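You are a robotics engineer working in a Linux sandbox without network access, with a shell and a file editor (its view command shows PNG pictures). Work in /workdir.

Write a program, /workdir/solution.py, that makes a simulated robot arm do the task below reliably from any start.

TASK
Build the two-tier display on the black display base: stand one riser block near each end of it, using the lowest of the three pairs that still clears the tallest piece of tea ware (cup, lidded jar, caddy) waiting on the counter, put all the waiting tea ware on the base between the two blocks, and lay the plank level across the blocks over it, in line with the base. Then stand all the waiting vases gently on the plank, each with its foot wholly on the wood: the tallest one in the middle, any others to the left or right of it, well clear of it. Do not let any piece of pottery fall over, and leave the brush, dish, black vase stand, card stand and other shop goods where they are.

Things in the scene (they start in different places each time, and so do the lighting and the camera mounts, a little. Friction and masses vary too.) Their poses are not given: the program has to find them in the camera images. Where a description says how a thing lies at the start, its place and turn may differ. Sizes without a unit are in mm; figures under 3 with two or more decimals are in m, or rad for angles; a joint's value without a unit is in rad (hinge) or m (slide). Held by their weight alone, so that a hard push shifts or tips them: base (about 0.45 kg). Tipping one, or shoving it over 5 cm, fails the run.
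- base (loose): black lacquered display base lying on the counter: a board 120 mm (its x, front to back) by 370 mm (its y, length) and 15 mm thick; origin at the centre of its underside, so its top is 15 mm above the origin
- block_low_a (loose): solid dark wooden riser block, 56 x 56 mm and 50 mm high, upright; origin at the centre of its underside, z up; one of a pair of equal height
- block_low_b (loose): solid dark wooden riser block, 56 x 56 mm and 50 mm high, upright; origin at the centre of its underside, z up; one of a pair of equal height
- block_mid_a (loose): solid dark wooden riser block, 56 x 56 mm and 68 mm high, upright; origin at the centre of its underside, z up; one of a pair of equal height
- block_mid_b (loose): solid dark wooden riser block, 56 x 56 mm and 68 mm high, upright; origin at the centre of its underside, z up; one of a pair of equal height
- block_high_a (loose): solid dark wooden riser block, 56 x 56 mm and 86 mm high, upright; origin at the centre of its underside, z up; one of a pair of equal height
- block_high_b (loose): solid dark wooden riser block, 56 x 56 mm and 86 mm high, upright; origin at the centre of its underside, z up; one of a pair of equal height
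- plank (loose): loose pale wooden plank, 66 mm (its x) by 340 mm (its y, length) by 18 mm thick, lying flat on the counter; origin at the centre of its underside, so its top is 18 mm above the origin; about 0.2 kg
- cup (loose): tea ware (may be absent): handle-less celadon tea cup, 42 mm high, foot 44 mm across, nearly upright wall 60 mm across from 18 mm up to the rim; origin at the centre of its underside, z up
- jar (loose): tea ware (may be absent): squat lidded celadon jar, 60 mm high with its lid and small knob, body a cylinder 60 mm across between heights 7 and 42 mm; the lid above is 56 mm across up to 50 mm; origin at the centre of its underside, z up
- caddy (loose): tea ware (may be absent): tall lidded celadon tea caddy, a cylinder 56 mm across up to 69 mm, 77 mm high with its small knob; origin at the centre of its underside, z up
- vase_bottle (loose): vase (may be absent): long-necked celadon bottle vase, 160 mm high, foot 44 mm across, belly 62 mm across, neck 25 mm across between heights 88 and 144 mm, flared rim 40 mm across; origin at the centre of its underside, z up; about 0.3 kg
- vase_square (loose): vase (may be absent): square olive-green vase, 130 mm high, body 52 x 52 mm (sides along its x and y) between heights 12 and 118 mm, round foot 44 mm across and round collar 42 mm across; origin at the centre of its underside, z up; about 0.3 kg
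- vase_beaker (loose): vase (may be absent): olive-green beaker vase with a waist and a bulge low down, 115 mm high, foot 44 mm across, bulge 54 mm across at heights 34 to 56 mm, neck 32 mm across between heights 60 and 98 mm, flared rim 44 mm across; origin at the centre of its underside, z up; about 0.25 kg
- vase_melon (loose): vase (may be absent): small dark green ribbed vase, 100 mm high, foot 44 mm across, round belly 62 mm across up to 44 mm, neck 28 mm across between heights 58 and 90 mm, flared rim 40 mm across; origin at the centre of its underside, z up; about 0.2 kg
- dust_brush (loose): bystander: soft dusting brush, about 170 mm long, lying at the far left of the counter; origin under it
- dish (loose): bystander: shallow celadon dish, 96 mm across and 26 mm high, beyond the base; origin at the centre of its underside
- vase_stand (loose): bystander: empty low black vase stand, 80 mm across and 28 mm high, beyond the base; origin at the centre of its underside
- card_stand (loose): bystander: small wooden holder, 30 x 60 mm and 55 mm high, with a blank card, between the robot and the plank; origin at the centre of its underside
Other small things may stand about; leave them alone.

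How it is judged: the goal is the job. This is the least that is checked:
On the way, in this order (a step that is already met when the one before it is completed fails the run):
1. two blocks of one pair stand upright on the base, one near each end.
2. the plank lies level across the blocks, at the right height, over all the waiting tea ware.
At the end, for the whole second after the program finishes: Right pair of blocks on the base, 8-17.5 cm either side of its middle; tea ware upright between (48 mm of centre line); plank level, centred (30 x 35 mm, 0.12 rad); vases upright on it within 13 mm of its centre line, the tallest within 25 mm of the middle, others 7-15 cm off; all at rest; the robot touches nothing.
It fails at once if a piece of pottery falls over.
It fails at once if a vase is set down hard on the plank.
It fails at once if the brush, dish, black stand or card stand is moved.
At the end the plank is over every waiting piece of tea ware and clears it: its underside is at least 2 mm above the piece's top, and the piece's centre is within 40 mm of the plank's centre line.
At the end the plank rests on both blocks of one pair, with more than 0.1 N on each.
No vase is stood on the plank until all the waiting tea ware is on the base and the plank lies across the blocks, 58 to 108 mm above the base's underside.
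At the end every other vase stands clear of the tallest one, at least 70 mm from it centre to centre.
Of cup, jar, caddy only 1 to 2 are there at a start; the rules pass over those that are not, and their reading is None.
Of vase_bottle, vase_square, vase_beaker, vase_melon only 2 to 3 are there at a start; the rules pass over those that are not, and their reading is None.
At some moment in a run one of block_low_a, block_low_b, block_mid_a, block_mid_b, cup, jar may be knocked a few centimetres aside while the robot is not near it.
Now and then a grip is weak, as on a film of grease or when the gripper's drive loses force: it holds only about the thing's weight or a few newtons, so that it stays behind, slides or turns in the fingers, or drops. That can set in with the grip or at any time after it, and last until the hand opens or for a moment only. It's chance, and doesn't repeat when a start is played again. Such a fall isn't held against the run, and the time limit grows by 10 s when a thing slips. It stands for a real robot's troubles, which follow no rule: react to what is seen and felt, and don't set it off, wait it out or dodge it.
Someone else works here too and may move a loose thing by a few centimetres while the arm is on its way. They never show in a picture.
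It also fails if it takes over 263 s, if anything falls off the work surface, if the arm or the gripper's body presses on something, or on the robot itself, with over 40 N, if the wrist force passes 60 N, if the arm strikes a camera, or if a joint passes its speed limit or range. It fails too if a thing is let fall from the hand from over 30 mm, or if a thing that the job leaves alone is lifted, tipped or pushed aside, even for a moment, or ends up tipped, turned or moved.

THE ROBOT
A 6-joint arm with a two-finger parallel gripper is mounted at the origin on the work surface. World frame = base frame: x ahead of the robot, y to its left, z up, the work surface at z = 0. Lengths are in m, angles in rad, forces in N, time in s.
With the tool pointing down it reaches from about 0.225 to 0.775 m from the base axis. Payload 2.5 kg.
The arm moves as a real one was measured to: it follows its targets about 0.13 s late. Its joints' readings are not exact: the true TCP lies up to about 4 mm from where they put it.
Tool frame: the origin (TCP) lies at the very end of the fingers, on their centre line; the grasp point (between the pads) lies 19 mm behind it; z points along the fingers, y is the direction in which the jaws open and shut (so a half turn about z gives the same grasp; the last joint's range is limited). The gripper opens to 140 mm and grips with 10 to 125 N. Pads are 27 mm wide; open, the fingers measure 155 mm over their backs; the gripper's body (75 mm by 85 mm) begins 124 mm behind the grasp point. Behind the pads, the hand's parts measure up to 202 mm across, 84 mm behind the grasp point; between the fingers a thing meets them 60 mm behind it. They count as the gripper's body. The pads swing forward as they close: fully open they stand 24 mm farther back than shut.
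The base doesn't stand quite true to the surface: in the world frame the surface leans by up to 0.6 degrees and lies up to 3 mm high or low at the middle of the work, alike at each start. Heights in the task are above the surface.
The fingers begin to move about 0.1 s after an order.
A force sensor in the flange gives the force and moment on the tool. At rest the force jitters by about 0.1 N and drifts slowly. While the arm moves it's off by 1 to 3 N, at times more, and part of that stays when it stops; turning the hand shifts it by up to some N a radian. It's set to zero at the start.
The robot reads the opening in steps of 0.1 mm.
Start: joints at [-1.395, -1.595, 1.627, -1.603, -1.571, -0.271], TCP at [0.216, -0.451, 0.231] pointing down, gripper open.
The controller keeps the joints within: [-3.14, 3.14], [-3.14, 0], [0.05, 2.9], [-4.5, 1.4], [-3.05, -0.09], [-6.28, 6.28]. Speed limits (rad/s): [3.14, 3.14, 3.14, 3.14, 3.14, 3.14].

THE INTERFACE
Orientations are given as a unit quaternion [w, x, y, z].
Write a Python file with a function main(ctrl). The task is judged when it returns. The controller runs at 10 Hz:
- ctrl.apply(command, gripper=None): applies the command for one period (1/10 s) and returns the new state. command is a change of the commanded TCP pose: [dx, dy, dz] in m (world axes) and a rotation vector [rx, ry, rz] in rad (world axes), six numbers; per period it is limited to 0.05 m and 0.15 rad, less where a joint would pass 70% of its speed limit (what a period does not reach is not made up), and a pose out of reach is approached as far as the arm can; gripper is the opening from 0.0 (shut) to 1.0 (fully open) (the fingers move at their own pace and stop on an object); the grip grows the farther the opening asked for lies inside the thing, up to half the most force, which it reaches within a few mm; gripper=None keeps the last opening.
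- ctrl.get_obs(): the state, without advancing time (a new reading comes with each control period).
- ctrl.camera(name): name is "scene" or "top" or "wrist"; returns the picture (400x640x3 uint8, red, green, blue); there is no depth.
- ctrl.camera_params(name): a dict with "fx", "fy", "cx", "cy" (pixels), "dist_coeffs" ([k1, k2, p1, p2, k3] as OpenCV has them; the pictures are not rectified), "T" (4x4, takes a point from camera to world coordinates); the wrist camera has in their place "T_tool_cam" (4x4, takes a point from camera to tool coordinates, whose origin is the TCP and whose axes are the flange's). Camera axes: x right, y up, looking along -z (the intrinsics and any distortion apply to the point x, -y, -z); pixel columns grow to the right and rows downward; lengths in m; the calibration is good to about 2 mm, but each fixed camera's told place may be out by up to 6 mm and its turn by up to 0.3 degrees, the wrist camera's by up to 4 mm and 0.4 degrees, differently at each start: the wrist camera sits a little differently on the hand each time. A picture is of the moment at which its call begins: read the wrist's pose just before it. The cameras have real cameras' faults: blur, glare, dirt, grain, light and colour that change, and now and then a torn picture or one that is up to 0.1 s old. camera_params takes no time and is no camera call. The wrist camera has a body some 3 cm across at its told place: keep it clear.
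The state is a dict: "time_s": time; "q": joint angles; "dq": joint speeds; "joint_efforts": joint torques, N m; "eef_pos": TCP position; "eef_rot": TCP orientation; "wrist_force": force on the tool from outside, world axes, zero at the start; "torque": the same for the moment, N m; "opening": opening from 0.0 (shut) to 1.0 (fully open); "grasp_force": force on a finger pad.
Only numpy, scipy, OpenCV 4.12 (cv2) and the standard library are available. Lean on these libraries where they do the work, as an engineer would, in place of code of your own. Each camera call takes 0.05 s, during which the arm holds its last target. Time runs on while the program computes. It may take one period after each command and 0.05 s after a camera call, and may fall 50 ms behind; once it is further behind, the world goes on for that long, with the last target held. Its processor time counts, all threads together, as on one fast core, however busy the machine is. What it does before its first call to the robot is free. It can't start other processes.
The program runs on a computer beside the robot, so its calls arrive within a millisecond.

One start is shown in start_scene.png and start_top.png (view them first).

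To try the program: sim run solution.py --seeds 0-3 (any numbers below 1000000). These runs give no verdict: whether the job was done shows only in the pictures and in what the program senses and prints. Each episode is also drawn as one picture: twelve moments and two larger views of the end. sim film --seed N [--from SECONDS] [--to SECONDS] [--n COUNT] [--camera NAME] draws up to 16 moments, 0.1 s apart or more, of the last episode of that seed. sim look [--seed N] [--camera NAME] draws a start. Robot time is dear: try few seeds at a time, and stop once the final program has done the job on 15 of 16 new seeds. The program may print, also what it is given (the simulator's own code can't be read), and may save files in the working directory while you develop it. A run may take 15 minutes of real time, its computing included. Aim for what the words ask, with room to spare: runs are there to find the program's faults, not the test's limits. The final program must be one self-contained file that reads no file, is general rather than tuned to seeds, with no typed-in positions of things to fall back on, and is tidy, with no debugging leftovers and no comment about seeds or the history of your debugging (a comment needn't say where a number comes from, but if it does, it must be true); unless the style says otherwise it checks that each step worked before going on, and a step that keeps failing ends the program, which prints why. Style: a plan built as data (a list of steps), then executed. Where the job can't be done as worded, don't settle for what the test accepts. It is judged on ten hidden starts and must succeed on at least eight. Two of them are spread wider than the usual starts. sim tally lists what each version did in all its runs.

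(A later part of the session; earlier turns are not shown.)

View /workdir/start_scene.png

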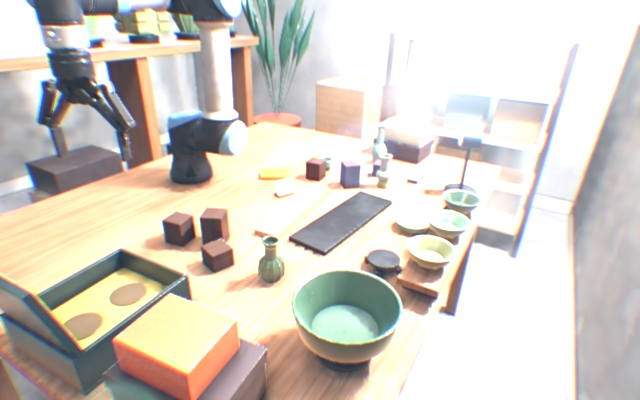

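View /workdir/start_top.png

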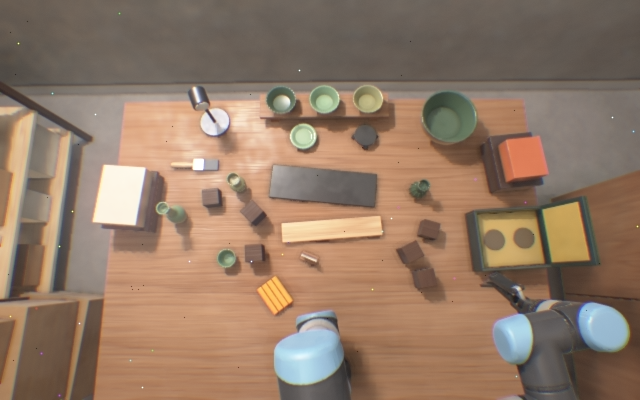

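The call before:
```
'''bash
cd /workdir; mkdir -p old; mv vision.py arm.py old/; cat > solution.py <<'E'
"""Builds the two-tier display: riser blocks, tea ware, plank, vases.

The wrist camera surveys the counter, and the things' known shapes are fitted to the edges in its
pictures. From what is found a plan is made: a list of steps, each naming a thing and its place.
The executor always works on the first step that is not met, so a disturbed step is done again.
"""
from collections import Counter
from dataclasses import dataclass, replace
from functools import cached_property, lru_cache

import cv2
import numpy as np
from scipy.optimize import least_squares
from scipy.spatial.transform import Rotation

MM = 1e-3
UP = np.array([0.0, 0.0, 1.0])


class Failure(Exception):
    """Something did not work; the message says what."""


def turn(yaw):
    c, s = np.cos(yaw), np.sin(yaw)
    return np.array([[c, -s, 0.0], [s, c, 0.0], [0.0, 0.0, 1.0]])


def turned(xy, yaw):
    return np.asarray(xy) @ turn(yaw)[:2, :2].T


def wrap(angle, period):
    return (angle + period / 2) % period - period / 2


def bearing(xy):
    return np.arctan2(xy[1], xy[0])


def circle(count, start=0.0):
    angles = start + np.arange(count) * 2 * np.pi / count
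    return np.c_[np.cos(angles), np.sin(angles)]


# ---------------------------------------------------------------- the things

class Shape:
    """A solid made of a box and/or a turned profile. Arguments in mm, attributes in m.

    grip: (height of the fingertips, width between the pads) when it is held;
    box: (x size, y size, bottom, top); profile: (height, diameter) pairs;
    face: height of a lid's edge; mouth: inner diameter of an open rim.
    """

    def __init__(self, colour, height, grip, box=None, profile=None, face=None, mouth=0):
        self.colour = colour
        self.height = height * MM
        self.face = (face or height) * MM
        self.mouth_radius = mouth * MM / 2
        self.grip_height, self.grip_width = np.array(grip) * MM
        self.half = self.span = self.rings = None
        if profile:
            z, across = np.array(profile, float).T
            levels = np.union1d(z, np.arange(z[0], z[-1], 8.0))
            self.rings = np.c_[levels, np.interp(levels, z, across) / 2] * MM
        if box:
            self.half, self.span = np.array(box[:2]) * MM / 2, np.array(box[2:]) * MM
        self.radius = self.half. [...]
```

```text
seed 0 time 4.9 [ 3.077 -1.25   3.397 -4.951  0.072  1.462 -3.137  5.07  -1.45 ]
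  !!! the things seen do not add up: {'base': 1, 'plank': 1, 'block_mid': 2, 'block_high': 3, 'block_low': 3, 'vase_bottle': 1, 'vase_melon': 2}
  blocks mid0.56 high0.53 mid0.53 high0.48 low0.45 low0.41 low0.31?(0.31 -0.36) high0.30?(0.75 -0.17)
   vase_bottle [ 0.603 -0.324] 0.53  
   vase_melon [0.587 0.28 ] 0.48  
   vase_melon [0.46  0.533] 0.30 ? 
seed 1 time 5.2 [ 2.01   3.374  2.728 -1.592  2.152  2.509 -4.013 -0.909  4.259]
  blocks mid0.59 mid0.57 low0.56 high0.55 high0.50 low0.49
   vase_bottle [0.39  0.471] 0.52  
   cup [0.366 0.236] 0.50 ? shade 0.75
   vase_melon [ 0.61  -0.294] 0.43 ? 
seed 2 time 5.4 [ 3.655 -0.047  1.734  1.383 -0.134 -2.215 -1.996  8.403 -0.221]
  blocks mid0.45 high0.42 low0.38 mid0.38?(0.48 -0.32) high0.30?(0.43 -0.40) low0.28?(0.43 -0.08)
   vase_bottle [ 0.556 -0.365] 0.57  
   cup [0.466 0.372] 0.54 ? shade 0.59
   vase_melon [0.529 0.297] 0.40  
seed 3 time 5.2 [-0.227 -0.197  4.019 -3.054  3.709 -1.502 -3.018  5.783  2.959]
  blocks low0.50 high0.50 high0.48 mid0.47 mid0.46 low0.34?(0.55 0.42)
   caddy [0.365 0.434] 0.63  shade -0.15
   cup [ 0.377 -0.26 ] 0.58 ? shade 0.68
   vase_square [0.448 0.493] 0.56  
   vase_beaker [0.659 0.291] 0.51  
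   vase_melon [ 0.623 -0.3  ] 0.47  
seed 4 time 4.6 [-0.712  0.329 -0.676 -2.622  3.415  3.041 -3.69  -3.547  2.623]
  !!! the things seen do not add up: {'base': 1, 'plank': 1, 'block_mid': 1, 'block_high': 2, 'block_low': 3, 'jar': 1, 'vase_square': 1, 'vase_beaker': 1}
  blocks mid0.60 high0.46 low0.47?(0.30 0.30) low0.43 low0.36 high0.35?(0.41 0.35)
   jar [ 0.412 -0.424] 0.65 ? shade -0.14
   vase_square [0.491 0.506] 0.54  
   vase_beaker [ 0.634 -0.271] 0.41  
seed 5 time 5.4 [-2.4   -0.873  0.624 -1.631  2.16  -1.66  -2.629  2.05   1.116]
  !!! the things seen do not add up: {'base': 1, 'plank': 1, 'block_mid': 2, 'block_high': 2, 'block_low': 2, 'caddy': 1, 'jar': 1, 'vase_bottle': 2, 'vase_square': 1, 'vase_melon': 1}
  blocks mid0.57 mid0.54?(0.42 0.23) high0.52?(0.28 0.32) low0.47 low0.47 high0.47
   caddy [0.559 0.4  ] 0.67  shade -0.14
   jar [0.364 0.429] 0.64 ? shade -0.19
   vase_bottle [ 0.638 -0.291] 0.54  
   vase_square [0.641 0.296] 0.54  
   vase_melon [0.495 0.489] 0.41  
   vase_bottle [0.522 0.439] 0.23 ? 
seed 6 time 4.8 [ 1.078 -0.694  4.752 -2.037  0.444  2.299 -3.426  8.816  3.371]
  !!! the things seen do not add up: {'base': 1, 'plank': 1, 'block_mid': 2, 'block_low': 2, 'block_high': 2, 'caddy': 2, 'vase_square': 1, 'cup': 1, 'vase_beaker': 1, 'vase_bottle': 1}
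  blocks mid0.48 low0.47 mid0.45 high0.42 high0.40 low0.37
   caddy [0.533 0.386] 0.67  shade -0.03
   vase_square [0.526 0.491] 0.59  
   cup [0.519 0.27 ] 0.51 ? shade 0.63
   vase_beaker [0.625 0.306] 0.51  
   vase_bottle [0.558 0.438] 0.23 ? 
   caddy [ 0.343 -0.533] 0.22 ? shade 0.76
seed 7 time 5.3 [ 0.858  1.952  3.016  1.163  2.503  2.878 -2.724  1.377  0.219]
  !!! the things seen do not add up: {'base': 1, 'plank': 1, 'block_high': 2, 'block_low': 3, 'block_mid': 2, 'jar': 1, 'cup': 1, 'vase_square': 1, 'vase_beaker': 1, 'vase_melon': 1}
  blocks high0.58 low0.56 mid0.51 mid0.50 low0.41 high0.40 low0.31?(0.42 -0.10)
   jar [ 0.482 -0.312] 0.62 ? shade -0.11
   cup [ 0.415 -0.393] 0.58 ? shade 0.68
   vase_square [0.439 0.48 ] 0.58  
   vase_beaker [ 0.587 -0.356] 0.56  
   vase_melon [0.573 0.294] 0.44  
seed 8 time 4.7 [ 1.324  2.488  2.795  4.361  2.478 -4.372 -2.517  3.692  4.969]
  blocks mid0.59 low0.57 high0.56 low0.52 mid0.51 high0.45?(0.42 0.37)
   cup [ 0.355 -0.427] 0.54 ? shade 0.67
   vase_bottle [0.604 0.298] 0.52  
   vase_square [0.435 0.52 ] 0.47  
seed 9 time 4.7 [ 0.697 -1.167  3.81  -0.467 -2.672 -0.169 -3.624  6.206 -1.358]
  blocks low0.56 high0.55 high0.54 low0.54 mid0.48?(0.35 0.43) mid0.48
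   caddy [0.417 0.243] 0.70  shade -0.05
   vase_beaker [ 0.606 -0.226] 0.52  
   cup [0.513 0.418] 0.44 ? shade 0.54
   vase_bottle [0.463 0.505] 0.42  
seed 10 time 4.8 [ 2.409  3.05   0.304 -2.528  2.466  0.76  -4.427 -0.721  5.285]
  !!! the things seen do not add up: {'base': 1, 'plank': 1, 'block_low': 3, 'block_high': 2, 'block_mid': 2, 'jar': 1, 'cup': 2, 'vase_melon': 1}
  blocks low0.54 high0.52?(0.28 0.32) low0.51 mid0.49 mid0.48 high0.48?(0.37 -0.24) low0.28?(0.51 0.48)
   jar [ 0.296 -0.317] 0.62 ? shade -0.11
   cup [0.421 0.237] 0.51 ? shade 0.66
   vase_melon [0.625 0.311] 0.47  
   cup [0.486 0.535] 0.38 ? shade 0.14
seed 11 time 4.7 [ 4.263 -0.489  0.586  3.114 -0.218 -0.043 -3.324  0.48  -0.599]
  blocks mid0.56 low0.54 high0.54 mid0.52 low0.48 high0.47?(0.36 -0.24)
   caddy [0.416 0.414] 0.69  shade 0.01
   vase_beaker [0.48  0.487] 0.59  
   vase_square [ 0.571 -0.376] 0.54  
seed 101 time 5.1 [ 1.874  3.324  2.644 -1.366  2.79   3.044 -3.753  0.097  1.714]
  blocks mid0.62 low0.61 low0.56 mid0.54 high0.51 high0.49
   cup [0.366 0.236] 0.55 ? shade 0.78
   vase_melon [ 0.607 -0.295] 0.47  
   vase_bottle [0.39  0.471] 0.43  
seed 104 time 5.1 [-0.316  0.369 -0.657 -2.056  1.644  3.695 -3.746 -1.239  0.543]
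  blocks mid0.54 high0.47 high0.46 low0.45 mid0.44 low0.44
   jar [ 0.412 -0.424] 0.60 ? shade -0.14
   vase_square [0.491 0.504] 0.57  
   vase_beaker [ 0.633 -0.271] 0.50  
seed 107 time 5.7 [ 0.644  1.648  2.78   0.629  3.155  4.045 -2.182 -2.783  0.725]
  !!! the things seen do not add up: {'base': 1, 'plank': 1, 'block_low': 2, 'block_mid': 2, 'block_high': 2, 'jar': 1, 'vase_square': 1, 'cup': 1, 'vase_beaker': 1, 'vase_melon': 1, 'caddy': 1}
  blocks low0.58 mid0.51 high0.48?(0.39 0.23) mid0.46 low0.40 high0.33?(0.31 -0.32)
   jar [ 0.481 -0.311] 0.62 ? shade -0.08
   vase_square [0.438 0.479] 0.57  
   cup [ 0.415 -0.393] 0.52 ? shade 0.72
   vase_beaker [ 0.586 -0.356] 0.48  
   vase_melon [0.573 0.294] 0.46  
   caddy [0.747 0.155] 0.26 ? shade -0.17
seed 111 time 5.1 [ 4.506 -0.811  0.549  2.828 -1.893 -0.145 -2.995  2.057  0.898]
  !!! the things seen do not add up: {'base': 1, 'plank': 1, 'block_mid': 3, 'block_high': 2, 'block_low': 2, 'caddy': 1, 'vase_beaker': 1, 'vase_square': 1, 'vase_melon': 1}
  blocks mid0.55 high0.54 high0.53 low0.53 low0.52 mid0.49 mid0.25?(0.42 -0.53)
   caddy [0.416 0.414] 0.70  shade 0.01
   vase_beaker [0.48  0.487] 0.61  
   vase_square [ 0.57  -0.375] 0.54  
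   vase_melon [ 0.342 -0.517] 0.24 ?
```

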